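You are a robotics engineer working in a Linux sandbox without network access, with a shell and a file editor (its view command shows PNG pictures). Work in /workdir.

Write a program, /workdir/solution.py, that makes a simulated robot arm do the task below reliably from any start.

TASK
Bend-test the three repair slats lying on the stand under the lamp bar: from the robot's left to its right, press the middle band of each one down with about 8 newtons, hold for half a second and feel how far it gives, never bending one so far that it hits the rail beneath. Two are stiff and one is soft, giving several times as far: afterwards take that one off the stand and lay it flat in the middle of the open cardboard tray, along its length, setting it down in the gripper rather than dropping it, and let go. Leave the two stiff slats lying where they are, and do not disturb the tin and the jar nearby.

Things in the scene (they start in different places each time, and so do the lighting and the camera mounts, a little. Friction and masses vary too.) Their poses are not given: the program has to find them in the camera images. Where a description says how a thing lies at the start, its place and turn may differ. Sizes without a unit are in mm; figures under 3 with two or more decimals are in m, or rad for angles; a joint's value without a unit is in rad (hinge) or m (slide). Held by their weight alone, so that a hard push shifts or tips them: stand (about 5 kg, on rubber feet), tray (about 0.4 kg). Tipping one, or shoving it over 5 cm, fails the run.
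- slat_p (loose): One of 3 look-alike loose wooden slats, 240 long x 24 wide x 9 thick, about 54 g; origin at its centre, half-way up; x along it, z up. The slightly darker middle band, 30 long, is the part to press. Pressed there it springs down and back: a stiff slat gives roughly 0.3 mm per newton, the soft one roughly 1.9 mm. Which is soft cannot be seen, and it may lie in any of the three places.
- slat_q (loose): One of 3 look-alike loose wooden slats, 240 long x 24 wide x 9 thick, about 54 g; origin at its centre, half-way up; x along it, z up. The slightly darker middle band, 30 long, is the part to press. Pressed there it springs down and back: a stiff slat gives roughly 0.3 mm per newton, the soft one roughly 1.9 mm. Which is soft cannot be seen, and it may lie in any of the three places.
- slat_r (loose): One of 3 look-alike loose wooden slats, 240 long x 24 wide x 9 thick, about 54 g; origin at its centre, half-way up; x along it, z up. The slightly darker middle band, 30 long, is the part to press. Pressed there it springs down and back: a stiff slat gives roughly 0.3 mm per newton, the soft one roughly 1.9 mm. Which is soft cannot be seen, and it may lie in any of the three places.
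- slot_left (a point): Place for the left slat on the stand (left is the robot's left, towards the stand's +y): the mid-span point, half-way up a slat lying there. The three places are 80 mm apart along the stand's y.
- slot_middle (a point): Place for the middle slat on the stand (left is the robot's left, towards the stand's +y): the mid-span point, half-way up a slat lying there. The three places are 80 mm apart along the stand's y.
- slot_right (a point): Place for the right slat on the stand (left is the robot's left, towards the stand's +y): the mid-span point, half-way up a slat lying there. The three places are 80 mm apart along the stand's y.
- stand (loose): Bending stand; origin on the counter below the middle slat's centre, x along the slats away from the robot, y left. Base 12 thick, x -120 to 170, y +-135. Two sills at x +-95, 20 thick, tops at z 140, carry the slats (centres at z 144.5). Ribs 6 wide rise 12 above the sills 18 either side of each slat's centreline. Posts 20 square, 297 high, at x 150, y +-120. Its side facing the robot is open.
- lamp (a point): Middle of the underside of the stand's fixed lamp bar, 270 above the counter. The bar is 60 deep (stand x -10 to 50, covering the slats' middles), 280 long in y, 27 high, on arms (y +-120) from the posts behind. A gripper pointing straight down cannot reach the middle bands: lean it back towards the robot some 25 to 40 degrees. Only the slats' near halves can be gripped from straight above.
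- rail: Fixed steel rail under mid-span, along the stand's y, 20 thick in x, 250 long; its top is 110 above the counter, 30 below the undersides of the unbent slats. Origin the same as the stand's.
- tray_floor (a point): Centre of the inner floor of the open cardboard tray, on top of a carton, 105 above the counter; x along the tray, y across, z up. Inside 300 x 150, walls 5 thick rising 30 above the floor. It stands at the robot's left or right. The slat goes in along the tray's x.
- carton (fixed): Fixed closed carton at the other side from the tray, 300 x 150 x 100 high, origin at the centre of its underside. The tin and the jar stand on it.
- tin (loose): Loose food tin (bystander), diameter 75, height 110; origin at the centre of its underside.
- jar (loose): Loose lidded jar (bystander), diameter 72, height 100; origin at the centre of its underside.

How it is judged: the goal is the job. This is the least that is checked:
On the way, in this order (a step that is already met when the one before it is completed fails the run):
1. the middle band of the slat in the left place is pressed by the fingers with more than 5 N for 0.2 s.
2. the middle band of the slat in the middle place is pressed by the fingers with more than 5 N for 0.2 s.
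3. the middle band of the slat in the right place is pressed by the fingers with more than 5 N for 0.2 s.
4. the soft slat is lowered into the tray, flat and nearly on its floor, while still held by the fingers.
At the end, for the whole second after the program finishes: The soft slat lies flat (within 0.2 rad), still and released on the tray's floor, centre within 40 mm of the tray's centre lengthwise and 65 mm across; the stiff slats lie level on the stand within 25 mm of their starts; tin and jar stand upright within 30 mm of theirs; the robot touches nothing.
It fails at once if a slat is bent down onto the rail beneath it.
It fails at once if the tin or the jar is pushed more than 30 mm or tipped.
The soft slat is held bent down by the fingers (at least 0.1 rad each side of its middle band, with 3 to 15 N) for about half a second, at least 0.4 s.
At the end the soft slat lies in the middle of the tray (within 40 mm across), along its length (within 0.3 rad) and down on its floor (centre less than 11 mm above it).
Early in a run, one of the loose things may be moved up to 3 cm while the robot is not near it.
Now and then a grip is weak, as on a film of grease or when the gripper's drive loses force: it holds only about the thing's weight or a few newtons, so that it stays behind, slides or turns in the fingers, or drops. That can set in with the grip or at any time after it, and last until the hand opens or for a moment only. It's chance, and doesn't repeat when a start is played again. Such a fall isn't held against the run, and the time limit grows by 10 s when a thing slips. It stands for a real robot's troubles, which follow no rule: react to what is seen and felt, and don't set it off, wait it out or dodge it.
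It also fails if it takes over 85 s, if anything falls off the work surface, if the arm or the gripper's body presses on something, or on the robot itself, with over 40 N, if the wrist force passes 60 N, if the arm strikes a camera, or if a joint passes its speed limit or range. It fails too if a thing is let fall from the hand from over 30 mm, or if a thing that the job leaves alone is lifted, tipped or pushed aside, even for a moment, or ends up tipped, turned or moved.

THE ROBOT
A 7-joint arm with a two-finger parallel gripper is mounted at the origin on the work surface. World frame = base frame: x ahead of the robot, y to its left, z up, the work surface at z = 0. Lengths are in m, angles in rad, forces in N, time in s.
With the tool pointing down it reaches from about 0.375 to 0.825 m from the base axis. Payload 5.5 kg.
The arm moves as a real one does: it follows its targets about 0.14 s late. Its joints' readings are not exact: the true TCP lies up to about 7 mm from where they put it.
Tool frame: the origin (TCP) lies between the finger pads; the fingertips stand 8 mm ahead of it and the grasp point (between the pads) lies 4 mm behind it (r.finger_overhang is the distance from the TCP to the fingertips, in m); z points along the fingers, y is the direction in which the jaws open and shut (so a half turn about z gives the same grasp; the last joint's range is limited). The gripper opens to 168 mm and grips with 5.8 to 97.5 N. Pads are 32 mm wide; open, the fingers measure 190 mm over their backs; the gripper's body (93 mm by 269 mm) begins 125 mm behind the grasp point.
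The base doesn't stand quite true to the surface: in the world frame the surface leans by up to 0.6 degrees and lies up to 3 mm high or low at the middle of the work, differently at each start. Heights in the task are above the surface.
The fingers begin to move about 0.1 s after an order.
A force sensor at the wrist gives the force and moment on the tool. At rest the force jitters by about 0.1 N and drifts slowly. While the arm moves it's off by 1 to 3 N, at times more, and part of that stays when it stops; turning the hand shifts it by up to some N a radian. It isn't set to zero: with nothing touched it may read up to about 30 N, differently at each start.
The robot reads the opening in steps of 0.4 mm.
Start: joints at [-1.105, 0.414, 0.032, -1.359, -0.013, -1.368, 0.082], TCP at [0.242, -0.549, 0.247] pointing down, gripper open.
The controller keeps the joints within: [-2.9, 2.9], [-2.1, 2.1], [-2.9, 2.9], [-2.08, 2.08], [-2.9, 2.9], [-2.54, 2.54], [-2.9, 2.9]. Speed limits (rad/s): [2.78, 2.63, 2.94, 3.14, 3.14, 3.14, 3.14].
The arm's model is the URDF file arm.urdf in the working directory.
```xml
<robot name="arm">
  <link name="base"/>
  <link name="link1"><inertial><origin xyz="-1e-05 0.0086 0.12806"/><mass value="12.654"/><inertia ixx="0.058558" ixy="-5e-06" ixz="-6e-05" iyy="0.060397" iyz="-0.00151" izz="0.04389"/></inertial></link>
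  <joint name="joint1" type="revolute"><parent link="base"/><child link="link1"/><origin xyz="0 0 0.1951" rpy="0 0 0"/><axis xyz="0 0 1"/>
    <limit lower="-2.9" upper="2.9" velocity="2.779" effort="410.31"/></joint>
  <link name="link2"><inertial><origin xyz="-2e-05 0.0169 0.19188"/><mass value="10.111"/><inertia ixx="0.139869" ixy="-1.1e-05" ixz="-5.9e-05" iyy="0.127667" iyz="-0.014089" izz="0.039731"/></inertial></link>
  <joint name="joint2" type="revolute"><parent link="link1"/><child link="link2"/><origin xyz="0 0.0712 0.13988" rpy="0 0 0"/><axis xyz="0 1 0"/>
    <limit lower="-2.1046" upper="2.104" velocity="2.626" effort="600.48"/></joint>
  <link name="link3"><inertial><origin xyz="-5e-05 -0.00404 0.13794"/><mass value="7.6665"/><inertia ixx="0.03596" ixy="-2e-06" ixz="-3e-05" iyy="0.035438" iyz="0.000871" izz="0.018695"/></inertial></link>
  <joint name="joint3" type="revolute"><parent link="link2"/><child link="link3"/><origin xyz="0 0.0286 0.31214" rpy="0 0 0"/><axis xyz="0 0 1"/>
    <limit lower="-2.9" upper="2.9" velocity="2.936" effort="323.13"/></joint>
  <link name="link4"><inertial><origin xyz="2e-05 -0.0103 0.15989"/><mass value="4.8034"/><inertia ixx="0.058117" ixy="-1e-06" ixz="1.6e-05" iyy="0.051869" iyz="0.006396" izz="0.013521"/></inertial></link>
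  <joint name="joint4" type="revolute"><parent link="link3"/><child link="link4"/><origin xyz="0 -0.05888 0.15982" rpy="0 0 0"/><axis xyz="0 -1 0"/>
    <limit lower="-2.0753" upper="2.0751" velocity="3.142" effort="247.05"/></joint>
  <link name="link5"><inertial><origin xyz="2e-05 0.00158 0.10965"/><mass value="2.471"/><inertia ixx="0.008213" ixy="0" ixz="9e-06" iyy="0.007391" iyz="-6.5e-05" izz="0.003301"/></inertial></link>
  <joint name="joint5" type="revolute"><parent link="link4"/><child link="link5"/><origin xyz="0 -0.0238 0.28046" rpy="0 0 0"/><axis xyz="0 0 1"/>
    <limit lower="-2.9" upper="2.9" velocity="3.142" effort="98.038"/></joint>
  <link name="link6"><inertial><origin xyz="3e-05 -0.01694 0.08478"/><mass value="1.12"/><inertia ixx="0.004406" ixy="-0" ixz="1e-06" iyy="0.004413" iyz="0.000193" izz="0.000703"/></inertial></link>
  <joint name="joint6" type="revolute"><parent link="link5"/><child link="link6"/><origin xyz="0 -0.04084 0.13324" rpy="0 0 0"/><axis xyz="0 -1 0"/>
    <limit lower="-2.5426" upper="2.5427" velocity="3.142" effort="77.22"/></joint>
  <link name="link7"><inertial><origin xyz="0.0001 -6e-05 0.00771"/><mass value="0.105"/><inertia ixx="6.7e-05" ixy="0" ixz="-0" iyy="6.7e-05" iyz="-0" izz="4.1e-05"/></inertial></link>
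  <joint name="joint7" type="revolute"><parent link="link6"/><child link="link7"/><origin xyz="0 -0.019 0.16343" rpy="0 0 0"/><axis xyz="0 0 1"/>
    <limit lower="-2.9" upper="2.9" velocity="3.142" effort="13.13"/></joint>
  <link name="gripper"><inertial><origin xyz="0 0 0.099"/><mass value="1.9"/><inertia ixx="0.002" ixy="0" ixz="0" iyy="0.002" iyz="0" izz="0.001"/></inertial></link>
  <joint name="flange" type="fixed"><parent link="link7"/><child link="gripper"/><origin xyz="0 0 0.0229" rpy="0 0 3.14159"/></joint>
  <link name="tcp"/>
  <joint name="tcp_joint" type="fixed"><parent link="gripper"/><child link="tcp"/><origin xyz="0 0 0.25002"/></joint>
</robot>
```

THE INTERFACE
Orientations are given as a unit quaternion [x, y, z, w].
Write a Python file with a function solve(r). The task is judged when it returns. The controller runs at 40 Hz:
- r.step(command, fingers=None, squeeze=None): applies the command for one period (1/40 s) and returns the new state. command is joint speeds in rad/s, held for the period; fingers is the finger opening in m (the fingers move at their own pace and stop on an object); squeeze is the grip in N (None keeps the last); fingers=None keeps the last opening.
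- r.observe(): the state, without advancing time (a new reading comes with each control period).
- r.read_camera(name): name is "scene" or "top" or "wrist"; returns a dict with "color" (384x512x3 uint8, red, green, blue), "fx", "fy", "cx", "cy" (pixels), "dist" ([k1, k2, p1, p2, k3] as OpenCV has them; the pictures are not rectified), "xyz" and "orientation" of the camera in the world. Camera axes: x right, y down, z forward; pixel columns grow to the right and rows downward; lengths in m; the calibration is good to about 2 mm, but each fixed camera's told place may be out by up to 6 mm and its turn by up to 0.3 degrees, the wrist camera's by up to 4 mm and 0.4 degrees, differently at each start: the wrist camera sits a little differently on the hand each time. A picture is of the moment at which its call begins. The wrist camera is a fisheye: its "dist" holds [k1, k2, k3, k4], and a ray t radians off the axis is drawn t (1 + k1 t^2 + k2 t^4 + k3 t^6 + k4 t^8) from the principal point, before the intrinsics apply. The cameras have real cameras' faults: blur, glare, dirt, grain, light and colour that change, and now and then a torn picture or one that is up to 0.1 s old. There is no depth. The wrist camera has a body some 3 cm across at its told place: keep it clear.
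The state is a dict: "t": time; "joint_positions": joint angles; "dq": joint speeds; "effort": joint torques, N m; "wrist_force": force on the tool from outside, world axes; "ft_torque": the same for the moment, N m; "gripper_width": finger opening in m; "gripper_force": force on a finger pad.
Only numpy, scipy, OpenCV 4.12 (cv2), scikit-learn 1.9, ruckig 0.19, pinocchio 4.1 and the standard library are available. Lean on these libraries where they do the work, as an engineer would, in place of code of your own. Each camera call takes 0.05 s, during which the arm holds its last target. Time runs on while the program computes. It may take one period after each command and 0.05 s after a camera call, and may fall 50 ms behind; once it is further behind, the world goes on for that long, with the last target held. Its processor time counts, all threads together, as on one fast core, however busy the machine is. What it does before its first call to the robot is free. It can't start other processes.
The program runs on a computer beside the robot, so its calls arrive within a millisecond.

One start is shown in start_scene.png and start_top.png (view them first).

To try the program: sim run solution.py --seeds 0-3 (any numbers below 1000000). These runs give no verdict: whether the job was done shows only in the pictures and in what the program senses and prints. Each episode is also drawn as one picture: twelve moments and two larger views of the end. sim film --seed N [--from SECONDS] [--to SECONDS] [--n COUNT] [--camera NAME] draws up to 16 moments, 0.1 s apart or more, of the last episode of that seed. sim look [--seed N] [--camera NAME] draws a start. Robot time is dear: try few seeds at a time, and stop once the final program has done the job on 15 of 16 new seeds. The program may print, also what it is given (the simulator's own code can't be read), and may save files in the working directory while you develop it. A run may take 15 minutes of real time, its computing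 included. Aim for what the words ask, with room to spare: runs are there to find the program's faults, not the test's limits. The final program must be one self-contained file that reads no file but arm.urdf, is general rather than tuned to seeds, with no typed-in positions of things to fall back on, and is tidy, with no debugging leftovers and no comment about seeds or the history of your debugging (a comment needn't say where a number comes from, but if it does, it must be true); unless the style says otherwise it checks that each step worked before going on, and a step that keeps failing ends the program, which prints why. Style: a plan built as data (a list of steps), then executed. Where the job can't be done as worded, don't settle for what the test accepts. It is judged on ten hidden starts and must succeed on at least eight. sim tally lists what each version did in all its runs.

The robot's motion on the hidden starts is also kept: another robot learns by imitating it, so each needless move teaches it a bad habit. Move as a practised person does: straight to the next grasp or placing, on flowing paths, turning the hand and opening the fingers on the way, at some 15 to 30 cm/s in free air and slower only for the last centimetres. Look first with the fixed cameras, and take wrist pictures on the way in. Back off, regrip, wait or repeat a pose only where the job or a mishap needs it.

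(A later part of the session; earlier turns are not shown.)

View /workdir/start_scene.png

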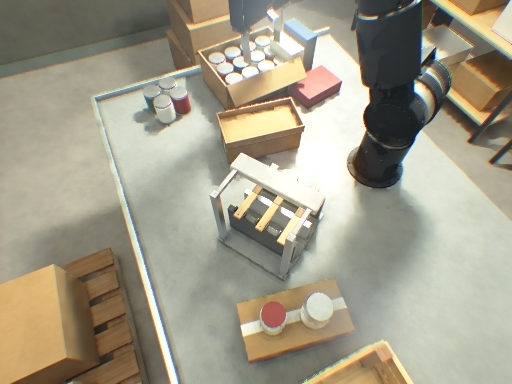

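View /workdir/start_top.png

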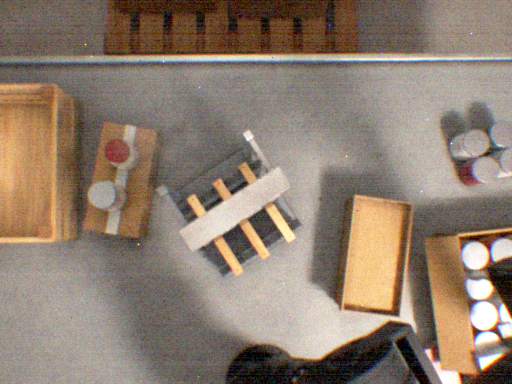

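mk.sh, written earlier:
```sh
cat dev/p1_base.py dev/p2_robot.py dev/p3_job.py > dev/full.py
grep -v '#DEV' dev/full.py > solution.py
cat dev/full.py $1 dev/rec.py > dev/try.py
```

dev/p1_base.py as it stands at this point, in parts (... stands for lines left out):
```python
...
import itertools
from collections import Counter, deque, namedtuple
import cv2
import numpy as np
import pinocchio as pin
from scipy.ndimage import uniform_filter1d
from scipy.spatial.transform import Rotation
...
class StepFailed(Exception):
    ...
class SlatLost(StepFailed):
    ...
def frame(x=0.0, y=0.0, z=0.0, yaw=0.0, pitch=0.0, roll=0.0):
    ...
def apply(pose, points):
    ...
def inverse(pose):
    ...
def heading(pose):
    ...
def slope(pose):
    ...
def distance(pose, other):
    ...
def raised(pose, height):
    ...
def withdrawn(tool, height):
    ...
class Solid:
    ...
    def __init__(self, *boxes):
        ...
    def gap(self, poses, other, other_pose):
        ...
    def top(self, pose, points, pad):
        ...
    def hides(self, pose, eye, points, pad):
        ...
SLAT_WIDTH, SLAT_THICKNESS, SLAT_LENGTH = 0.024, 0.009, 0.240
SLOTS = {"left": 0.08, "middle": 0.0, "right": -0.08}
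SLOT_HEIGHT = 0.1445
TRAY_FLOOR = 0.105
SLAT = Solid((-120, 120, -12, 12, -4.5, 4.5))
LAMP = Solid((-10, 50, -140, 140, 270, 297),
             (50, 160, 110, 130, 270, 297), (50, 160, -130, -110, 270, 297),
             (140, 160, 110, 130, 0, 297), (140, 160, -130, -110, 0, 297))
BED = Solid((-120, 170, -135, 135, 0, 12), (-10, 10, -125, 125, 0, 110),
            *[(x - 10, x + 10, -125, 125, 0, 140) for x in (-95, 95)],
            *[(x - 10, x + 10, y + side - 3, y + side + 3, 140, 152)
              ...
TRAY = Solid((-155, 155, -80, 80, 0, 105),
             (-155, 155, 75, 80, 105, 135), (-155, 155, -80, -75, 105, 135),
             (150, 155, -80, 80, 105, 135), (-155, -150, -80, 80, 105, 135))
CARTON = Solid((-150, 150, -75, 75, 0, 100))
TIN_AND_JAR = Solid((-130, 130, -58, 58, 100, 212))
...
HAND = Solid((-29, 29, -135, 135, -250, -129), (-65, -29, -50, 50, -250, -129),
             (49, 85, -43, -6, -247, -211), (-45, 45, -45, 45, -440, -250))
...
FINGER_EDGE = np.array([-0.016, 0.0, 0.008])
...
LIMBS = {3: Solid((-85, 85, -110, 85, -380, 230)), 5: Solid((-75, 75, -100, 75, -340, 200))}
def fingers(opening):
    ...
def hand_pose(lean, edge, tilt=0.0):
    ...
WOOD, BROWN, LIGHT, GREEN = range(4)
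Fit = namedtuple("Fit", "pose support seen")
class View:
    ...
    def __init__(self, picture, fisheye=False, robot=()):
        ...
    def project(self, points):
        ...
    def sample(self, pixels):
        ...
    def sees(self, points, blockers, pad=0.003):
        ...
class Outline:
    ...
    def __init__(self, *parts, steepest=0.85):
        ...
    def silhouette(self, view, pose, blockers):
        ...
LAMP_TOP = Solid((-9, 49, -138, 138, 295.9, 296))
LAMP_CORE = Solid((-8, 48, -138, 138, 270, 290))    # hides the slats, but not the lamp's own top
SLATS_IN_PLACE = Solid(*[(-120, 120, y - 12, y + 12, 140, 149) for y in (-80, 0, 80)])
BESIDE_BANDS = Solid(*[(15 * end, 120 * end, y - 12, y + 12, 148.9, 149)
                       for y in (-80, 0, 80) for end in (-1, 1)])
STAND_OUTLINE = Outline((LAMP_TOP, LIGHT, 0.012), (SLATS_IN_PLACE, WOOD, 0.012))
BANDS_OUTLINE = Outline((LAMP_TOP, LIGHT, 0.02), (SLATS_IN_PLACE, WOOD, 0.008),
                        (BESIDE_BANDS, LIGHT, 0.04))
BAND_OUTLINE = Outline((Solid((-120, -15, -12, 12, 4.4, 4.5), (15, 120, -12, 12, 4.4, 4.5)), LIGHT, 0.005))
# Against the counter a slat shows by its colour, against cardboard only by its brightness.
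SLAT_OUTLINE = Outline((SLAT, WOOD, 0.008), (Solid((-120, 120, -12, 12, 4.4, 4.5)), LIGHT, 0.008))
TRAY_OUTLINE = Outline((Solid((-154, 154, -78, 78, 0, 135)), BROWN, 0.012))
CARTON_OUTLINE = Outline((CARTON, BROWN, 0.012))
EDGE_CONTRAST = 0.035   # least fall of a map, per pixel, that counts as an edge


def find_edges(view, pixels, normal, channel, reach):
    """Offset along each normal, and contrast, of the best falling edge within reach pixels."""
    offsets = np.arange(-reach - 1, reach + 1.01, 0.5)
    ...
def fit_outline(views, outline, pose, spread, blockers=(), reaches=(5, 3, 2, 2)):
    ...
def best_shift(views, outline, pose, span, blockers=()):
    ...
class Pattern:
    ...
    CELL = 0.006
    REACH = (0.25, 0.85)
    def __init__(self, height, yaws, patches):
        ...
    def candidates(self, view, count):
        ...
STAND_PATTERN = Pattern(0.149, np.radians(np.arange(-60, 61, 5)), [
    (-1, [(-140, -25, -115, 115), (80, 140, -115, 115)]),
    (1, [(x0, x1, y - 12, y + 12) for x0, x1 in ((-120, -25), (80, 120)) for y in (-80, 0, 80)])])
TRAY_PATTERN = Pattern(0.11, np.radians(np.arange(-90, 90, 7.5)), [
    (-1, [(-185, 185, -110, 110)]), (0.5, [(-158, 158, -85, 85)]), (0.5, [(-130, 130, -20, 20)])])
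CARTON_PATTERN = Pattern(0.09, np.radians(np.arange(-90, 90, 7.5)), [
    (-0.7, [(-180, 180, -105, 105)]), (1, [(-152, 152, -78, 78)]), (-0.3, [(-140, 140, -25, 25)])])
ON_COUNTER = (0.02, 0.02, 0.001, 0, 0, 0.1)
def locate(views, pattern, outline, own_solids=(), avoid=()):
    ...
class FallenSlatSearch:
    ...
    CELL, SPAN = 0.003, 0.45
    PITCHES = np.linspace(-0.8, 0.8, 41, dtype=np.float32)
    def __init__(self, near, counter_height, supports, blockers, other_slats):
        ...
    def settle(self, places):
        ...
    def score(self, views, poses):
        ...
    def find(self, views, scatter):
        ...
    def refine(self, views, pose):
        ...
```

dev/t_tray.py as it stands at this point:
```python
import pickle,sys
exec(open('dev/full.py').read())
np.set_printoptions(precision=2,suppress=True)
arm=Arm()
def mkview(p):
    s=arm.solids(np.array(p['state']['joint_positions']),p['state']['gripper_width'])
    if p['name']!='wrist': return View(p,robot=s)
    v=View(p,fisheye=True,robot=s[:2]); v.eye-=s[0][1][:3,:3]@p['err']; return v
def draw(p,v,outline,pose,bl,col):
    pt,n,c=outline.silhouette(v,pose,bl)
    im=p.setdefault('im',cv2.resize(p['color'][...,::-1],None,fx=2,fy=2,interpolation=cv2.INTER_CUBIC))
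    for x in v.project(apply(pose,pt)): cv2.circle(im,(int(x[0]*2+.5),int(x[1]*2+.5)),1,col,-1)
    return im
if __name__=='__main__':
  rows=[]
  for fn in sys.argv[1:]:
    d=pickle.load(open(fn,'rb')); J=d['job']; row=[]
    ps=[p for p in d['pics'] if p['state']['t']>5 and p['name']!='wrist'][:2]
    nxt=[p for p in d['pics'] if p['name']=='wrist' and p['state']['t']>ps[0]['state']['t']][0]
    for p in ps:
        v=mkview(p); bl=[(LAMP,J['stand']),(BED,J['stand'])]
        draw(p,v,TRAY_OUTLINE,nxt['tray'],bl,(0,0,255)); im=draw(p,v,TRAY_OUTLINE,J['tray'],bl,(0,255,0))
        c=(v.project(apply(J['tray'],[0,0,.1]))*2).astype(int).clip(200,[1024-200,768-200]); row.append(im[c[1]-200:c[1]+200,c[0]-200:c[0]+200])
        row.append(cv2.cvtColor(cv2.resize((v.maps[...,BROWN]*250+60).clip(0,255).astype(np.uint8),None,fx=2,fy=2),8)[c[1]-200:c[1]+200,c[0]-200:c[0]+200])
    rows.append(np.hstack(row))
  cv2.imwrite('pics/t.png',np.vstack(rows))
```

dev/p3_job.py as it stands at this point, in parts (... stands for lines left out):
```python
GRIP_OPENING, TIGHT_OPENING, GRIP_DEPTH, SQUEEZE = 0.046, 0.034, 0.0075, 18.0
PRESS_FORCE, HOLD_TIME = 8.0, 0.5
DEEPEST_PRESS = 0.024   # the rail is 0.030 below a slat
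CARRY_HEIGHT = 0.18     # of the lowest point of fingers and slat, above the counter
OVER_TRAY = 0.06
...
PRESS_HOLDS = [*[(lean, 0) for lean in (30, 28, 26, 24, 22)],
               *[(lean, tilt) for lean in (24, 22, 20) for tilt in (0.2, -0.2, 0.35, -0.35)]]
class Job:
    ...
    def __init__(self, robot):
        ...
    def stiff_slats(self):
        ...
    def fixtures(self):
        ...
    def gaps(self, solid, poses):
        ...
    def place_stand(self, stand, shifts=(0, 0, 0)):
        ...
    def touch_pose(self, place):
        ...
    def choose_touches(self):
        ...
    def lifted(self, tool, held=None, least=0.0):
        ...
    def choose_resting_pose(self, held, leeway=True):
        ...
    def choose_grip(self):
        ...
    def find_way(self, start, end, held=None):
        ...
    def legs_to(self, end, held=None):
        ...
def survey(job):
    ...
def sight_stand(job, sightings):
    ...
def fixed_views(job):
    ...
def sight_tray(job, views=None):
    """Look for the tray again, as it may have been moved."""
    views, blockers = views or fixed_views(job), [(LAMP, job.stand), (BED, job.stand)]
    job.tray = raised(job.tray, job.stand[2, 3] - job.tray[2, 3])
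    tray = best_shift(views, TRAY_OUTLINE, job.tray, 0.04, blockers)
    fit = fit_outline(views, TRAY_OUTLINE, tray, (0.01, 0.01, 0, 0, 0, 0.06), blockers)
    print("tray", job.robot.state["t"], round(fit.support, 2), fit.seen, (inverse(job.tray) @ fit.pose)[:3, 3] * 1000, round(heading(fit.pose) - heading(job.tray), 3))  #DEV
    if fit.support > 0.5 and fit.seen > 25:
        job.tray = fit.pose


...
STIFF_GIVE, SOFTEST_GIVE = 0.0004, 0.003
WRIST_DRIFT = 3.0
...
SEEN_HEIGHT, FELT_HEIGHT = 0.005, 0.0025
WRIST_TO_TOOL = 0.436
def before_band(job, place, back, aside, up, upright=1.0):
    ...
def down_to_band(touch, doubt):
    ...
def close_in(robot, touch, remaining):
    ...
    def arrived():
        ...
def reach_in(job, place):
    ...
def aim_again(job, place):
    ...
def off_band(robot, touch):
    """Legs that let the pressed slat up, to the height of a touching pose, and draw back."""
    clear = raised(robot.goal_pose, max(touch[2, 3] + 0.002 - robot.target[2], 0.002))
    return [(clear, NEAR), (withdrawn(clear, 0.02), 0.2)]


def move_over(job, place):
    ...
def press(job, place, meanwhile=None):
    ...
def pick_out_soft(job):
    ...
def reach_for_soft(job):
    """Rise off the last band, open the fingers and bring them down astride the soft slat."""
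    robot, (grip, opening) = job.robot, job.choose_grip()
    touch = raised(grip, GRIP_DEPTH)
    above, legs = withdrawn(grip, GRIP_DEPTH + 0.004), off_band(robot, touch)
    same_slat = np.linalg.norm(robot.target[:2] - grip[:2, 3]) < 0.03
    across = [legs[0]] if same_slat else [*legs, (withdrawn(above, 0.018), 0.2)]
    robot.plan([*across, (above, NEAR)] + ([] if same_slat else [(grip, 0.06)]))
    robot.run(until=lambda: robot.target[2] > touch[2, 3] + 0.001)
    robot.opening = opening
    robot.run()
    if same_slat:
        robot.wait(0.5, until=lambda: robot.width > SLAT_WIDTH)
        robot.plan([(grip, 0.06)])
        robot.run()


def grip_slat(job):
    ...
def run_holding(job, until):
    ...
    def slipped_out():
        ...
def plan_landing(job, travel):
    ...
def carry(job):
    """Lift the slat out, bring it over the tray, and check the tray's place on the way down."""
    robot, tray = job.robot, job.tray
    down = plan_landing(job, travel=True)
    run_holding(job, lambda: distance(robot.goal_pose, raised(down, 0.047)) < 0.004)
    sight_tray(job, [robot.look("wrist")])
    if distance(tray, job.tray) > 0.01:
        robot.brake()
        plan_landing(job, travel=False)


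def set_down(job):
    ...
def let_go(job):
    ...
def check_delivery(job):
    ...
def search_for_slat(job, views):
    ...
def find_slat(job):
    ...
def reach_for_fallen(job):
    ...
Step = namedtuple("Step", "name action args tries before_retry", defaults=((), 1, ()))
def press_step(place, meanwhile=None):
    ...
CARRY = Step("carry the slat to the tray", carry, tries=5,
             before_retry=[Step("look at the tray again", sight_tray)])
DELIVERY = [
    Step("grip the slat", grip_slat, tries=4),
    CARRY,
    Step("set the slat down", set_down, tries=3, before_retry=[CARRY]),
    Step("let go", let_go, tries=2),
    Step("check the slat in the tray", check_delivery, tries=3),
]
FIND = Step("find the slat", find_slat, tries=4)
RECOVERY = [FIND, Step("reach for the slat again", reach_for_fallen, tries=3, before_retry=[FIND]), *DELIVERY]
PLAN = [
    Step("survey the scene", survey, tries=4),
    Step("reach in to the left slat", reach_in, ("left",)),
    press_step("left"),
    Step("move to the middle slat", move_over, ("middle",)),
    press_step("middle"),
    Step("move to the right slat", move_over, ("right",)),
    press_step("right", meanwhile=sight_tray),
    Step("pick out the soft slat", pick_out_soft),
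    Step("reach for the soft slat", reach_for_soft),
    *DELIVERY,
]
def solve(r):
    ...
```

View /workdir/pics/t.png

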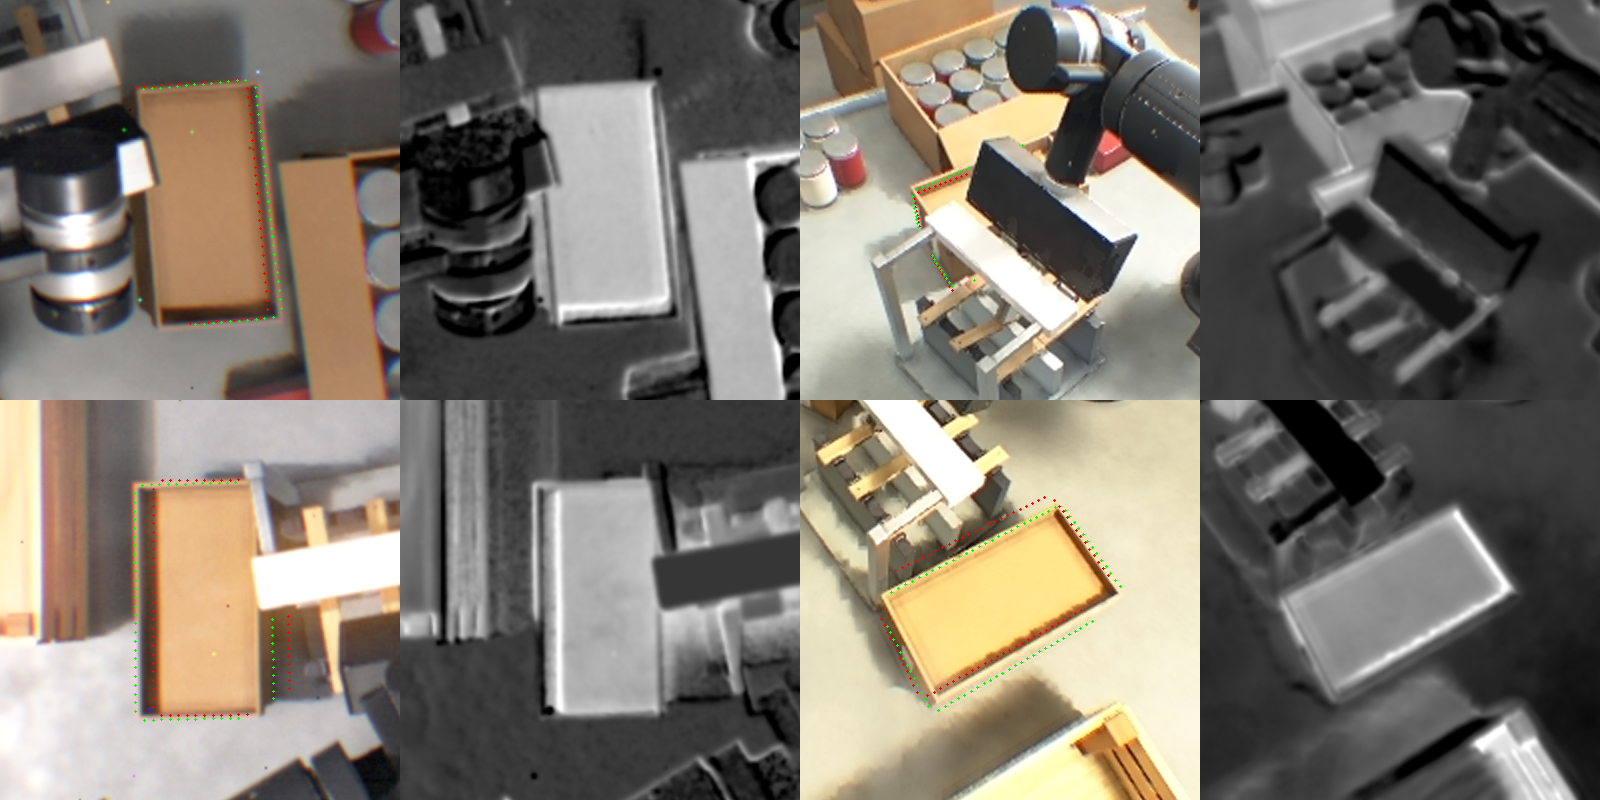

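```bash
cd /workdir && ls data pics | head -120; cat dev/t_det.py | head -50
```

```text
data:
layouts.pkl
pose.pkl
run_473_19346.pkl
run_476_8680.pkl
run_480_19336.pkl
run_481_19400.pkl
run_492_8128.pkl
run_493_8464.pkl
run_549_19400.pkl
run_550_19347.pkl
run_550_8461.pkl
run_554_8136.pkl
run_561_8458.pkl
run_654_8460.pkl
start0.pkl
start1.pkl
start2.pkl
start3.pkl
start4.pkl
start5.pkl
start6.pkl
start7.pkl

pics:
film_11_2.png
film_11_3.png
film_15_3.png
film_15_4.png
film_15_5.png
film_15_6.png
film_16_35.png
film_19_35.png
film_19_36.png
film_19_37.png
film_21_36.png
film_21_37.png
film_9_1.png
look_1.png
look_2.png
look_3.png
m.png
m_scene.png
m_top.png
m_wrist.png
part_0_3.png
t.png
z.png
import pickle,time,glob,sys
exec(open('dev/p1_base.py').read())
np.set_printoptions(precision=3,suppress=True)
D=[pickle.load(open(f'data/start{i}.pkl','rb')) for i in range(8)]
cases=[(d['pics'][0],d['pics'][1]) for d in D]
for fn in sorted(glob.glob('looks/top_*.png'))+['start_top.png']:
    cases.append((dict(D[0]['pics'][0],color=cv2.imread(fn)[...,::-1].copy()),None))
def draw(im,v,o,pose,bl,col,s=1):
    p,n,c=o.silhouette(v,pose,bl)
    for u in v.project(apply(pose,p)): cv2.circle(im,tuple(np.round((u+.5)*s-.5).astype(int)),0 if s==1 else 1,col,-1)
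ims=[];res=[]
for i,(t,s) in enumerate(cases):
    t0=time.process_time();v=View(t);im=t['color'][...,::-1].copy();line=f'{i} ';r=[]
    for pat,o,col in((STAND_PATTERN,STAND_OUTLINE,(0,0,255)),(TRAY_PATTERN,TRAY_OUTLINE,(0,255,0)),(CARTON_PATTERN,CARTON_OUTLINE,(255,0,0))):
        F=[]
        for p,sc in pat.candidates(v,3):
            bl=[(Solid((-10,50,-140,140,270,290)),p)] if o is STAND_OUTLINE else []
            f=fit_outline([v],o,best_shift([v],o,p,.02,bl),ON_COUNTER,bl);F.append((sc,f,bl))
        line+=' '.join(f'{sc:.2f}/{f.support:.2f}' for sc,f,_ in F)+' | '
        sc,f,bl=max(F,key=lambda a:a[0]*a[1].support);draw(im,v,o,f.pose,bl,col);r.append(f.pose)
        if s is not None and o is not CARTON_OUTLINE:
            g=fit_outline([View(s)],o,f.pose,ON_COUNTER,bl,(8,5,3,2));line+=f'[{(g.pose-f.pose)[:2,3]*1000} {g.support:.2f}]'
    print(line,r[0][:2,3],round(heading(r[0]),2),r[1][:2,3],round(heading(r[1]),2),round(time.process_time()-t0,2));ims.append(im[30:350,30:480]);res.append(r)
pickle.dump(res,open('data/layouts.pkl','wb'))
cv2.imwrite('pics/z.png',np.vstack([np.hstack(ims[j:j+5]) for j in range(0,25,5)]))
```

```bash
cd /workdir && python3 - <<'E'
s=open('dev/p1_base.py').read()
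s=s.replace('''TRAY_OUTLINE = Outline((Solid((-154, 154, -78, 78, 0, 135)), BROWN, 0.012))
''','''TRAY_RIM = Solid((-155, 155, 79, 80, 110, 131), (-155, 155, -80, -79, 110, 131),
                 (154, 155, -80, 80, 110, 131), (-155, -154, -80, 80, 110, 131))
TRAY_OUTLINE = Outline((Solid((-154, 154, -78, 78, 0, 135)), BROWN, 0.012),
                       (Solid((-150, 150, -75, 75, 104.9, 105)), LIGHT, 0.012))
''')
open('/tmp/p1.py','w').write(s)
E
cat > dev/t_tray2.py <<'E'
import glob,sys
sys.argv=sys.argv[:1]
exec(open('dev/t_tray.py').read().split("if __name__")[0])
OLD=Outline((Solid((-154, 154, -78, 78, 0, 135)), BROWN, 0.012))
NEW=Outline((Solid((-154, 154, -78, 78, 0, 135)), BROWN, 0.012),(Solid((-150, 150, -75, 75, 104.9, 105)), LIGHT, 0.012))
class O2(Outline):
    def silhouette(s,view,pose,bl):
        p,n,c=Outline.silhouette(s,view,pose,bl)
        eye=apply(inverse(pose),view.eye)
        out=np.where(np.abs(p[:,1])>.0749,eye[1]*np.sign(p[:,1])-.075,eye[0]*np.sign(p[:,0])-.15)
        k=(c==BROWN)|(out<-.02)
        return p[k],n[k],c[k]
NEW2=O2((Solid((-154, 154, -78, 78, 0, 135)), BROWN, 0.012),(Solid((-150, 150, -75, 75, 104.9, 105)), LIGHT, 0.012))
rng=np.random.default_rng(0)
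for fn in sorted(glob.glob('data/run_*')):
    d=pickle.load(open(fn,'rb')); J=d['job']
    if 'tray' not in J or 'err' not in d['pics'][0]: 
        for p in d['pics']: p['err']=np.zeros(3)
    ps=[p for p in d['pics'] if p['state']['t']>5 and p['name']!='wrist'][:2]
    ws=[p for p in d['pics'] if p['state']['t']>11 and p['name']=='wrist'][:1]
    bl=[(LAMP,J['stand']),(BED,J['stand'])]
    if not ps: continue
    print(fn)
    for nm,views in (('top',[mkview(ps[0])]),('both',[mkview(p) for p in ps]),('wrist',[mkview(p) for p in ws])):
        if not views: continue
        line='   %5s '%nm
        for o in (OLD,NEW,NEW2):
            E=[];S=[]
            for k in range(6):
                t=J['tray']@frame(*rng.uniform(-.02,.02,2),0,rng.uniform(-.02,.02))
                f=fit_outline(views,o,best_shift(views,o,t,.04,bl),(0.01,0.01,0,0,0,.06),bl); E.append((inverse(J['tray'])@f.pose)[:2,3]*1000);S.append(f.support)
            E=np.array(E); line+=' | %6.1f %6.1f sd %4.1f s %.2f'%(*E.mean(0),E.std(0).max(),np.min(S))
        print(line)
E
OMP_NUM_THREADS=1 python3 dev/t_tray2.py
```

```text
data/run_473_19346.pkl
     top  |    2.9   10.0 sd  0.0 s 0.81 |    6.7    9.6 sd  0.1 s 0.52 |    6.7    9.6 sd  0.1 s 0.53
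    both  |    2.6   10.0 sd  0.0 s 0.65 |    5.9    8.9 sd  1.8 s 0.41 |    6.4    9.7 sd  0.1 s 0.46
   wrist  |   -0.2    0.2 sd  0.2 s 0.86 |   -0.6    1.9 sd  0.4 s 0.61 |   -0.7    1.0 sd  0.9 s 0.56
data/run_480_19336.pkl
     top  |    3.3   -4.6 sd  7.1 s 0.93 |    3.6   -5.9 sd  1.4 s 0.53 |    3.6   -5.2 sd  1.7 s 0.52
    both  |    2.3  -14.8 sd  0.1 s 0.68 |    0.6  -12.1 sd  0.1 s 0.54 |    1.7  -13.1 sd  0.5 s 0.53
data/run_481_19400.pkl
     top  |    6.4  -24.1 sd  5.7 s 0.77 |    7.0  -15.3 sd  2.2 s 0.46 |    6.8  -18.5 sd  0.0 s 0.58
    both  |    6.8  -25.0 sd  0.1 s 0.62 |    5.6  -18.5 sd  0.0 s 0.56 |    6.6  -18.3 sd  0.1 s 0.55
   wrist  |    0.0   -0.0 sd  0.0 s 0.81 |   -1.4   -0.7 sd  5.3 s 0.55 |   -1.4   -1.1 sd  5.3 s 0.52
data/run_493_8464.pkl
     top  |   -1.7   -9.5 sd  0.1 s 0.71 |  -15.1  -11.7 sd  0.5 s 0.33 |  -14.9  -16.8 sd  0.2 s 0.41
    both  |   -3.2    2.4 sd  2.5 s 0.66 |  -14.9  -10.7 sd  0.0 s 0.40 |  -10.0  -10.9 sd  6.0 s 0.31
   wrist  |   -1.7    2.1 sd  4.9 s 0.75 |   -5.2    2.7 sd  5.5 s 0.48 |   -1.9    2.5 sd  3.1 s 0.62
data/run_549_19400.pkl
     top  |   -9.3   -3.6 sd  3.3 s 0.82 |   -8.2    6.2 sd  0.0 s 0.51 |  -10.5    1.2 sd  0.4 s 0.44
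    both  |   -9.1   -1.4 sd  0.1 s 0.86 |   -8.9    1.2 sd  0.1 s 0.56 |   -9.3   -0.2 sd  0.1 s 0.62
   wrist  |   -1.2   -0.0 sd  3.0 s 0.74 |   -0.3   -0.6 sd  0.5 s 0.57 |   -0.3   -0.8 sd  0.3 s 0.55
data/run_550_19347.pkl
     top  |    0.9   -2.6 sd  2.6 s 0.83 |   -0.3    7.2 sd  0.0 s 0.50 |   -2.9    3.2 sd  2.7 s 0.32
    both  |   -1.3   -0.4 sd  0.2 s 0.83 |   -1.2    2.3 sd  0.1 s 0.56 |   -1.6    0.9 sd  0.1 s 0.63
   wrist  |    1.3   -0.0 sd  2.9 s 0.69 |    4.5    1.1 sd  2.7 s 0.52 |    1.8    1.3 sd  1.4 s 0.49
data/run_550_8461.pkl
     top  |    0.5   -5.4 sd  1.1 s 0.67 |    0.8   -4.0 sd  0.1 s 0.62 |    0.9   -5.0 sd  0.1 s 0.64
    both  |   -0.2   -6.6 sd  0.5 s 0.64 |   -5.7   -0.2 sd  0.0 s 0.60 |    0.0   -0.6 sd  0.1 s 0.58
   wrist  |   -1.1   -0.6 sd  0.3 s 0.78 |   -0.7   -0.7 sd  0.1 s 0.74 |   -0.7   -0.7 sd  0.1 s 0.74
data/run_561_8458.pkl
     top  |    0.1   -5.1 sd  5.8 s 0.88 |    1.0   -7.0 sd  1.9 s 0.67 |    0.7   -8.5 sd  0.2 s 0.65
    both  |   -1.2   -3.1 sd  5.8 s 0.73 |   -0.4   -6.7 sd  0.7 s 0.71 |   -0.8   -7.7 sd  0.5 s 0.67
   wrist  |   -3.7   -5.6 sd  3.1 s 0.62 |   -3.8   -3.4 sd  1.3 s 0.54 |   -4.1   -4.1 sd  2.1 s 0.57
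data/run_654_8460.pkl
     top  |   -5.0   -1.8 sd  0.7 s 0.95 |   -1.4  -19.9 sd  0.4 s 0.51 |   -0.9   -2.0 sd  0.1 s 0.55
    both  |   -5.0   -1.9 sd  0.8 s 0.94 |   -1.4  -19.5 sd  0.5 s 0.49 |   -0.9   -2.0 sd  0.1 s 0.57
   wrist  |    0.8   -1.1 sd  0.3 s 0.94 |   -0.4   -2.3 sd  0.5 s 0.60 |   -0.0   -1.4 sd  0.7 s 0.59
```

```bash
cd /workdir && cat > dev/t_tray3.py <<'E'
import glob,sys
sys.argv=sys.argv[:1]
exec(open('dev/t_tray.py').read().split("if __name__")[0])
OLD=Outline((Solid((-154, 154, -78, 78, 0, 135)), BROWN, 0.012))
W=Outline((Solid((-154, 154, -78, 78, 0, 135)), WOOD, 0.012))
class O2(Outline):
    def __init__(s):
        s.a=OLD
        s.b=Outline((Solid((-154, 154, -78, 78, 134.9, 135)), WOOD, 0.012))
    def silhouette(s,*a):
        return [np.concatenate(x) for x in zip(s.a.silhouette(*a),s.b.silhouette(*a))]
RIM=Outline((Solid((-154, 154, -78, 78, 0, 135)), BROWN, 0.012),(Solid((-154, 154, -79, 79, 134.9, 135)), WOOD, 0.012))
rng=np.random.default_rng(0);ims=[]
for fn in sorted(glob.glob('data/run_*')):
    d=pickle.load(open(fn,'rb')); J=d['job']
    if 'err' not in d['pics'][0]: 
        for p in d['pics']: p['err']=np.zeros(3)
    ps=[p for p in d['pics'] if p['state']['t']>5 and p['name']!='wrist'][:2]
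    ws=[p for p in d['pics'] if 1<p['state']['t']<11 and p['name']=='wrist']
    bl=[(LAMP,J['stand']),(BED,J['stand'])]
    if not ps: continue
    print(fn)
    for nm,views in (('both',[mkview(p) for p in ps]),*[('w%.1f'%p['state']['t'],[mkview(p)]) for p in ws[:4]],('all',[mkview(p) for p in ps+ws[-1:]])):
        line='   %5s '%nm
        for o in (OLD,RIM):
            E=[];S=[]
            for k in range(4):
                t=J['tray']@frame(*rng.uniform(-.02,.02,2),0,rng.uniform(-.02,.02))
                f=fit_outline(views,o,best_shift(views,o,t,.04,bl),(0.01,0.01,0,0,0,.06),bl); E.append((inverse(J['tray'])@f.pose)[:2,3]*1000);S.append(f.support)
            E=np.array(E); line+=' | %6.1f %6.1f sd %4.1f s %.2f %3d'%(*E.mean(0),E.std(0).max(),np.min(S),f.seen)
        print(line)
    ims.append(cv2.resize(draw(ws[-1],mkview(ws[-1]),OLD,J['tray'],bl,(0,255,0)),(600,450),interpolation=cv2.INTER_AREA))
cv2.imwrite('pics/t.png',np.vstack([np.hstack(ims[i:i+3]) for i in (0,3,6)]))
E
OMP_NUM_THREADS=1 python3 dev/t_tray3.py
```

View /workdir/pics/t.png

```text
data/run_473_19346.pkl
    both  |    2.6   10.0 sd  0.0 s 0.65  78 |    2.4   10.8 sd  0.0 s 0.70 144
    w2.8  |    3.7    0.4 sd  0.2 s 0.96  27 |    3.6    2.5 sd  0.2 s 0.84  59
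    w3.2  |    4.5    4.1 sd  0.1 s 0.90  29 |    4.6    5.4 sd  0.2 s 0.88  51
    w3.5  |    4.2  -13.3 sd  2.3 s 0.68  22 |    4.8    5.6 sd  1.2 s 0.76  39
    w9.9  |    3.5    1.2 sd  0.2 s 1.00  18 |    3.3    3.5 sd  0.3 s 0.95  39
     all  |    3.4   10.0 sd  0.0 s 0.66  99 |    3.2   10.7 sd  0.0 s 0.70 184
data/run_480_19336.pkl
    both  |    2.3  -14.8 sd  0.0 s 0.68 112 |    2.7    0.3 sd  0.0 s 0.65 230
    w3.2  |   23.8   11.8 sd  0.3 s 0.71  59 |   21.7  -17.8 sd  0.3 s 0.55 107
    w3.6  |    5.5   10.7 sd  0.3 s 0.65  47 |    5.5   10.1 sd  0.2 s 0.69  90
    w4.0  |    5.6   14.0 sd  0.1 s 0.78  40 |    5.5   12.6 sd  0.1 s 0.82  77
     all  |    3.0    0.9 sd  0.1 s 0.71 154 |    3.8    0.2 sd  0.0 s 0.67 304
data/run_481_19400.pkl
    both  |    6.8  -25.1 sd  0.1 s 0.61 136 |    7.7  -11.9 sd  0.0 s 0.64 277
    w3.2  |   25.7   12.1 sd  0.1 s 0.86  59 |   24.1   10.1 sd  0.1 s 0.81 118
    w3.6  |    2.6   -3.1 sd  0.1 s 0.87  47 |    2.5   -4.1 sd  0.1 s 0.90  86
    w4.0  |    1.9   -2.6 sd  0.0 s 0.95  38 |    1.8   -3.8 sd  0.0 s 0.96  74
     all  |    5.5  -12.0 sd  0.5 s 0.44 174 |    6.6   -4.6 sd  4.2 s 0.50 358
data/run_493_8464.pkl
    both  |   -3.3    1.7 sd  2.8 s 0.66 116 |   -1.6    4.5 sd  0.1 s 0.61 233
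    w3.3  |   -1.3   -8.4 sd  0.1 s 0.66  56 |    0.6   12.0 sd  0.2 s 0.67 113
    w3.9  |   -1.8   -5.6 sd  0.0 s 0.72  48 |   -1.4    9.6 sd  0.2 s 0.59 107
    w4.4  |   -1.5   -4.8 sd  0.0 s 0.86  35 |   -0.8   10.7 sd  0.1 s 0.67  85
     all  |   -2.0   -1.7 sd  0.1 s 0.83 151 |   -1.4   -1.8 sd  0.5 s 0.57 309
data/run_549_19400.pkl
    both  |   -9.1   -1.5 sd  0.1 s 0.85 156 |   -6.6   -2.5 sd  0.1 s 0.66 312
    w2.8  |  -11.8   11.6 sd  0.9 s 0.78  39 |  -12.8   13.1 sd  0.2 s 0.79  65
    w3.2  |  -11.3   -7.5 sd  0.3 s 0.82  33 |    2.9   -0.0 sd  0.3 s 0.74  61
    w3.5  |  -10.9   -9.6 sd  0.4 s 0.81  27 |   -0.1   11.6 sd  1.1 s 0.51  47
     all  |   -9.5   -1.9 sd  0.0 s 0.80 182 |   -7.0   -2.6 sd  0.1 s 0.66 355
data/run_550_19347.pkl
    both  |   -1.3   -0.4 sd  0.0 s 0.86 156 |    1.4   -0.7 sd  0.1 s 0.70 312
    w2.8  |   -3.5   15.5 sd  0.4 s 0.76  42 |   -4.4   15.3 sd  0.1 s 0.79  71
    w3.2  |   -3.6   -7.0 sd  0.4 s 0.82  34 |    7.0   -1.6 sd  6.4 s 0.76  62
    w3.6  |   -3.7   -8.3 sd  0.9 s 0.85  26 |   10.2    0.8 sd  1.0 s 0.72  47
    w8.0  |   -5.3   -7.0 sd  1.2 s 0.74  39 |   -6.0   -6.0 sd  0.4 s 0.83  65
     all  |   -1.9   -1.0 sd  0.0 s 0.75 194 |    0.7   -1.5 sd  0.1 s 0.66 379
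data/run_550_8461.pkl
    both  |   -0.4   -7.5 sd  0.1 s 0.69 106 |   -0.4   -2.7 sd  0.2 s 0.62 218
    w3.4  |    0.8    1.3 sd  0.2 s 0.88  42 |    1.2   -2.7 sd  0.1 s 0.79  80
    w3.9  |    2.1    0.8 sd  0.1 s 0.88  33 |    1.8   -1.1 sd  0.2 s 0.83  65
    w4.4  |    1.9   -2.5 sd  0.2 s 0.76  24 |    1.5   -2.1 sd  0.1 s 0.87  47
     all  |    1.1   -4.3 sd  0.1 s 0.60 132 |    0.3   -2.0 sd  0.1 s 0.67 264
data/run_561_8458.pkl
    both  |   -1.1   -8.9 sd  0.8 s 0.73  56 |   -0.7   -8.6 sd  0.1 s 0.80 103
    w3.1  |    3.9   -6.1 sd  0.2 s 0.84  35 |    3.5   -4.5 sd  0.4 s 0.84  68
    w3.6  |   -0.1   -8.7 sd  0.3 s 0.74  35 |   -0.4   -7.8 sd  0.1 s 0.85  59
    w4.2  |   -1.0   -9.8 sd  3.4 s 0.70  23 |   -1.1   -5.7 sd  0.1 s 0.78  40
     all  |   -0.9   -8.9 sd  0.3 s 0.73  81 |   -0.8   -8.3 sd  0.1 s 0.79 148
data/run_654_8460.pkl
    both  |   -5.6   -1.9 sd  0.3 s 0.99  70 |   -6.0   -1.0 sd  0.2 s 0.87 134
    w3.4  |  -39.3  -46.0 sd 12.4 s 0.00   0 |  -35.8  -43.2 sd  7.2 s 0.00   0
    w4.0  |  -32.2  -38.3 sd 14.6 s 0.00   0 |  -32.1  -39.4 sd 10.2 s 0.00   0
    w4.5  |  -33.0  -41.9 sd 10.0 s 0.00   0 |  -47.5  -43.4 sd 10.1 s 0.00   0
     all  |   -4.7   -1.9 sd  0.7 s 0.94  69 |   -6.1   -1.0 sd  0.1 s 0.88 134
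```

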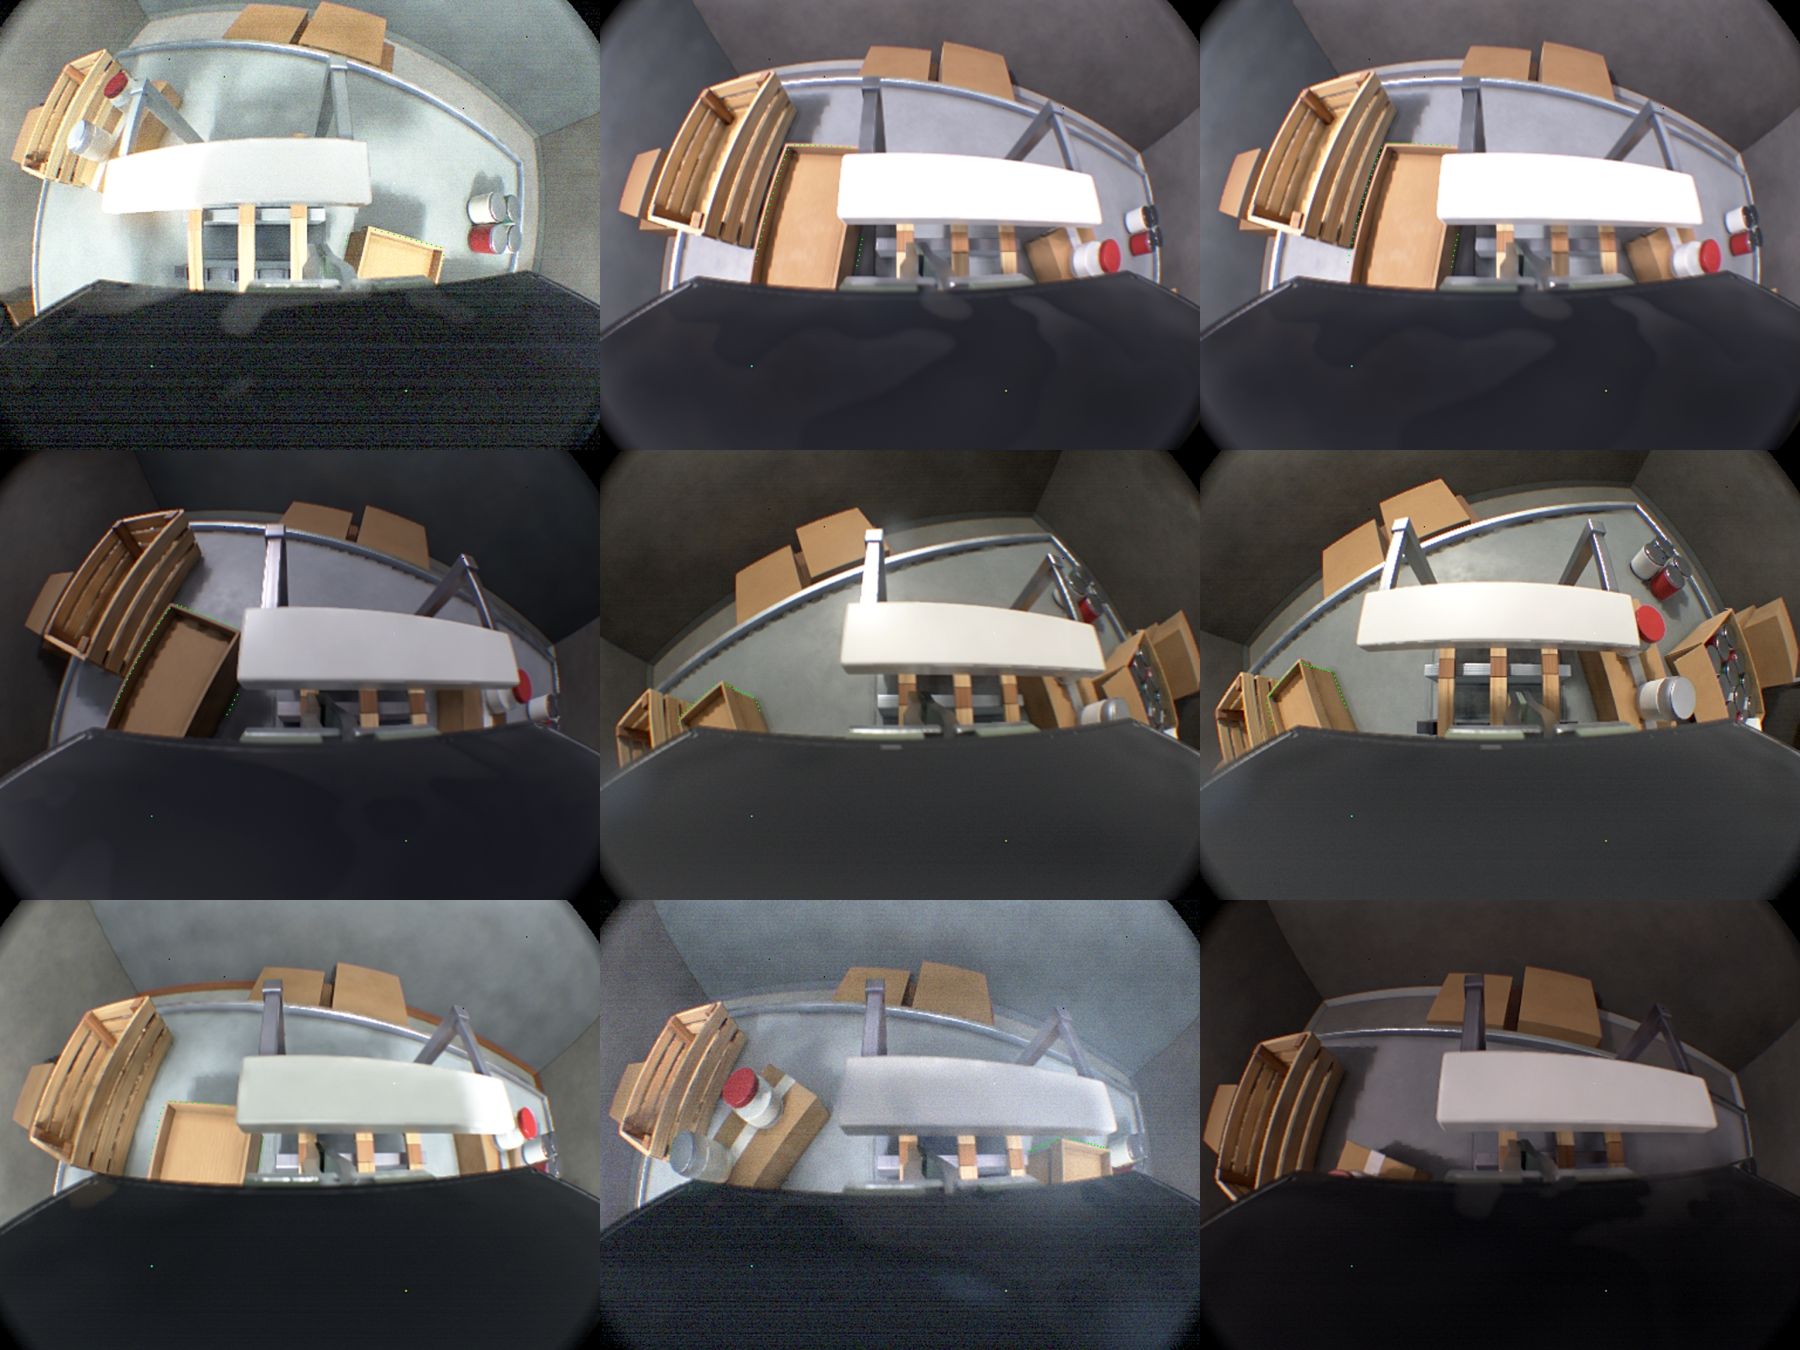

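```bash
cd /workdir && cp dev/full.py /tmp/old_full.py && python3 - <<'E'
s=open('dev/p1_base.py').read()
s=s.replace('''TRAY_OUTLINE = Outline((Solid((-154, 154, -78, 78, 0, 135)), BROWN, 0.012))
''','''TRAY_OUTLINE = Outline((Solid((-154, 154, -78, 78, 0, 135)), BROWN, 0.012),
                       (Solid((-154, 154, -79, 79, 134.9, 135)), WOOD, 0.012))
''')
open('dev/p1_base.py','w').write(s)
s=open('dev/p3_job.py').read()
s=s.replace('''    views, blockers = views or fixed_views(job), [(LAMP, job.stand), (BED, job.stand)]
''','''    views = views or [job.robot.look("wrist"), *fixed_views(job)]
    blockers = [(LAMP, job.stand), (BED, job.stand)]
''')
s=s.replace("if fit.support > 0.5 and fit.seen > 25:\n        job.tray","if fit.support > 0.4 and fit.seen > 40:\n        job.tray")
s=s.replace("return [(clear, NEAR), (withdrawn(clear, 0.02), 0.2)]","return [(raised(clear, -0.0015), 0.09), (clear, NEAR), (withdrawn(clear, 0.02), 0.2)]")
s=s.replace("across = [legs[0]] if same_slat","across = legs[:2] if same_slat")
s=s.replace("distance(tray, job.tray) > 0.01:","distance(tray, job.tray) > 0.012:")
open('dev/p3_job.py','w').write(s)
E
sh dev/mk.sh; cat > dev/t_det2.py <<'E'
import pickle,time,glob,sys
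exec(open('dev/p1_base.py').read())
np.set_printoptions(precision=1,suppress=True)
D=[pickle.load(open(f'data/start{i}.pkl','rb')) for i in range(8)]
cases=[(d['pics'][0],d['pics'][1]) for d in D]
for fn in sorted(glob.glob('looks/top_*.png'))+['start_top.png']:
    cases.append((dict(D[0]['pics'][0],color=cv2.imread(fn)[...,::-1].copy()),None))
for fn in sorted(glob.glob('data/run_*')): cases.append(pickle.load(open(fn,'rb'))['pics'][:2])
OLD=Outline((Solid((-154, 154, -78, 78, 0, 135)), BROWN, 0.012))
for i,c in enumerate(cases):
    vs=[View(p) for p in c if p]
    st=locate(vs,STAND_PATTERN,STAND_OUTLINE,[LAMP_CORE])
    a,b=(locate(vs,TRAY_PATTERN,o,avoid=[st.pose]) for o in (OLD,TRAY_OUTLINE))
    print(i,'%.2f | %.2f %.2f'%(st.support,a.support,b.support),(inverse(a.pose)@b.pose)[:2,3]*1000)
E
OMP_NUM_THREADS=1 python3 dev/t_det2.py
```

```text
0 0.84 | 0.60 0.53 [-0.2 -0.1]
1 0.64 | 0.58 0.50 [-0.3  3.5]
2 0.63 | 0.75 0.71 [0.4 1. ]
3 0.65 | 0.83 0.79 [0.7 1. ]
4 0.85 | 0.65 0.67 [-0.5 -0.2]
5 0.70 | 0.74 0.64 [-0.1  0.8]
6 0.82 | 0.61 0.62 [0.7 0.6]
7 0.81 | 0.56 0.59 [1.8 3.8]
8 0.84 | 0.94 0.74 [-0.3  0.8]
9 0.82 | 0.86 0.89 [-0.4 -1.6]
10 0.85 | 0.96 0.80 [ 0.1 -0.8]
11 0.93 | 0.79 0.74 [0.2 1.4]
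12 0.93 | 0.55 0.53 [0.1 0.7]
13 0.95 | 0.58 0.47 [1.8 0.4]
14 0.75 | 0.67 0.63 [0.  0.5]
15 0.84 | 0.99 0.94 [-0.1  0.6]
16 0.73 | 0.86 0.97 [-1.6  0. ]
17 0.99 | 0.54 0.73 [-0.4 -7.5]
18 0.94 | 0.95 0.97 [0.  0.2]
19 0.82 | 0.56 0.56 [ 0.2 -0.6]
20 0.91 | 0.72 0.61 [0.1 1.2]
21 0.86 | 0.76 0.79 [ 1.1 -0.7]
22 0.91 | 1.00 0.99 [0.1 0.9]
23 0.92 | 0.86 0.93 [0.3 1.2]
24 0.78 | 0.44 0.33 [ 0.1 -2.6]
25 0.89 | 0.96 0.97 [-0.1 -0. ]
26 0.95 | 1.00 1.00 [0.5 1.1]
27 0.74 | 0.78 0.70 [ 8.4 -0.3]
28 0.75 | 0.73 0.69 [ 0.4 -1.2]
29 0.84 | 0.73 0.68 [-0.3  0.3]
30 0.77 | 0.67 0.67 [ 0.2 -0.5]
31 0.72 | 0.83 0.75 [-0.1  0.8]
32 0.93 | 0.49 0.56 [2.2 0.6]
33 0.84 | 0.63 0.63 [-0.4  0.6]
34 0.91 | 0.86 0.75 [-0.4 -0.5]
35 0.68 | 0.69 0.72 [-0.3 -2.3]
36 0.92 | 0.91 0.79 [ 0.5 -1.4]
37 0.83 | 0.49 0.55 [7.8 0.1]
38 0.72 | 0.94 0.97 [-0.1  0.3]
39 0.95 | 0.67 0.99 [  0.3 -11. ]
40 0.86 | 0.65 0.70 [0.4 0.7]
41 0.68 | 0.83 0.73 [-0.1 -1.1]
42 0.83 | 0.65 0.63 [  0.  -18.2]
43 0.73 | 0.91 0.79 [-0.1  0.8]
44 0.72 | 0.95 0.96 [-2.  -0.4]
45 0.88 | 0.83 0.75 [0.3 0.8]
46 0.78 | 1.00 0.74 [-8.5  0.7]
47 0.95 | 0.81 0.63 [0.7 1.7]
48 0.78 | 0.68 0.81 [-11.6   1. ]
49 0.77 | 0.41 0.52 [ -0.4 -11.4]
50 0.77 | 0.41 0.52 [ -0.4 -11.4]
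51 0.74 | 0.55 0.69 [ 0.7 -1.1]
52 0.74 | 0.55 0.69 [ 0.7 -1.1]
53 0.65 | 0.83 0.79 [0.7 1. ]
54 0.65 | 0.83 0.79 [0.7 1. ]
55 0.76 | 0.86 0.67 [ 2.1 -2.3]
56 0.76 | 0.86 0.67 [ 2.1 -2.3]
57 0.85 | 0.65 0.67 [-0.5 -0.2]
58 0.63 | 0.75 0.71 [0.4 1. ]
59 0.82 | 0.61 0.62 [0.7 0.6]
60 0.70 | 0.74 0.64 [-0.1  0.8]
```

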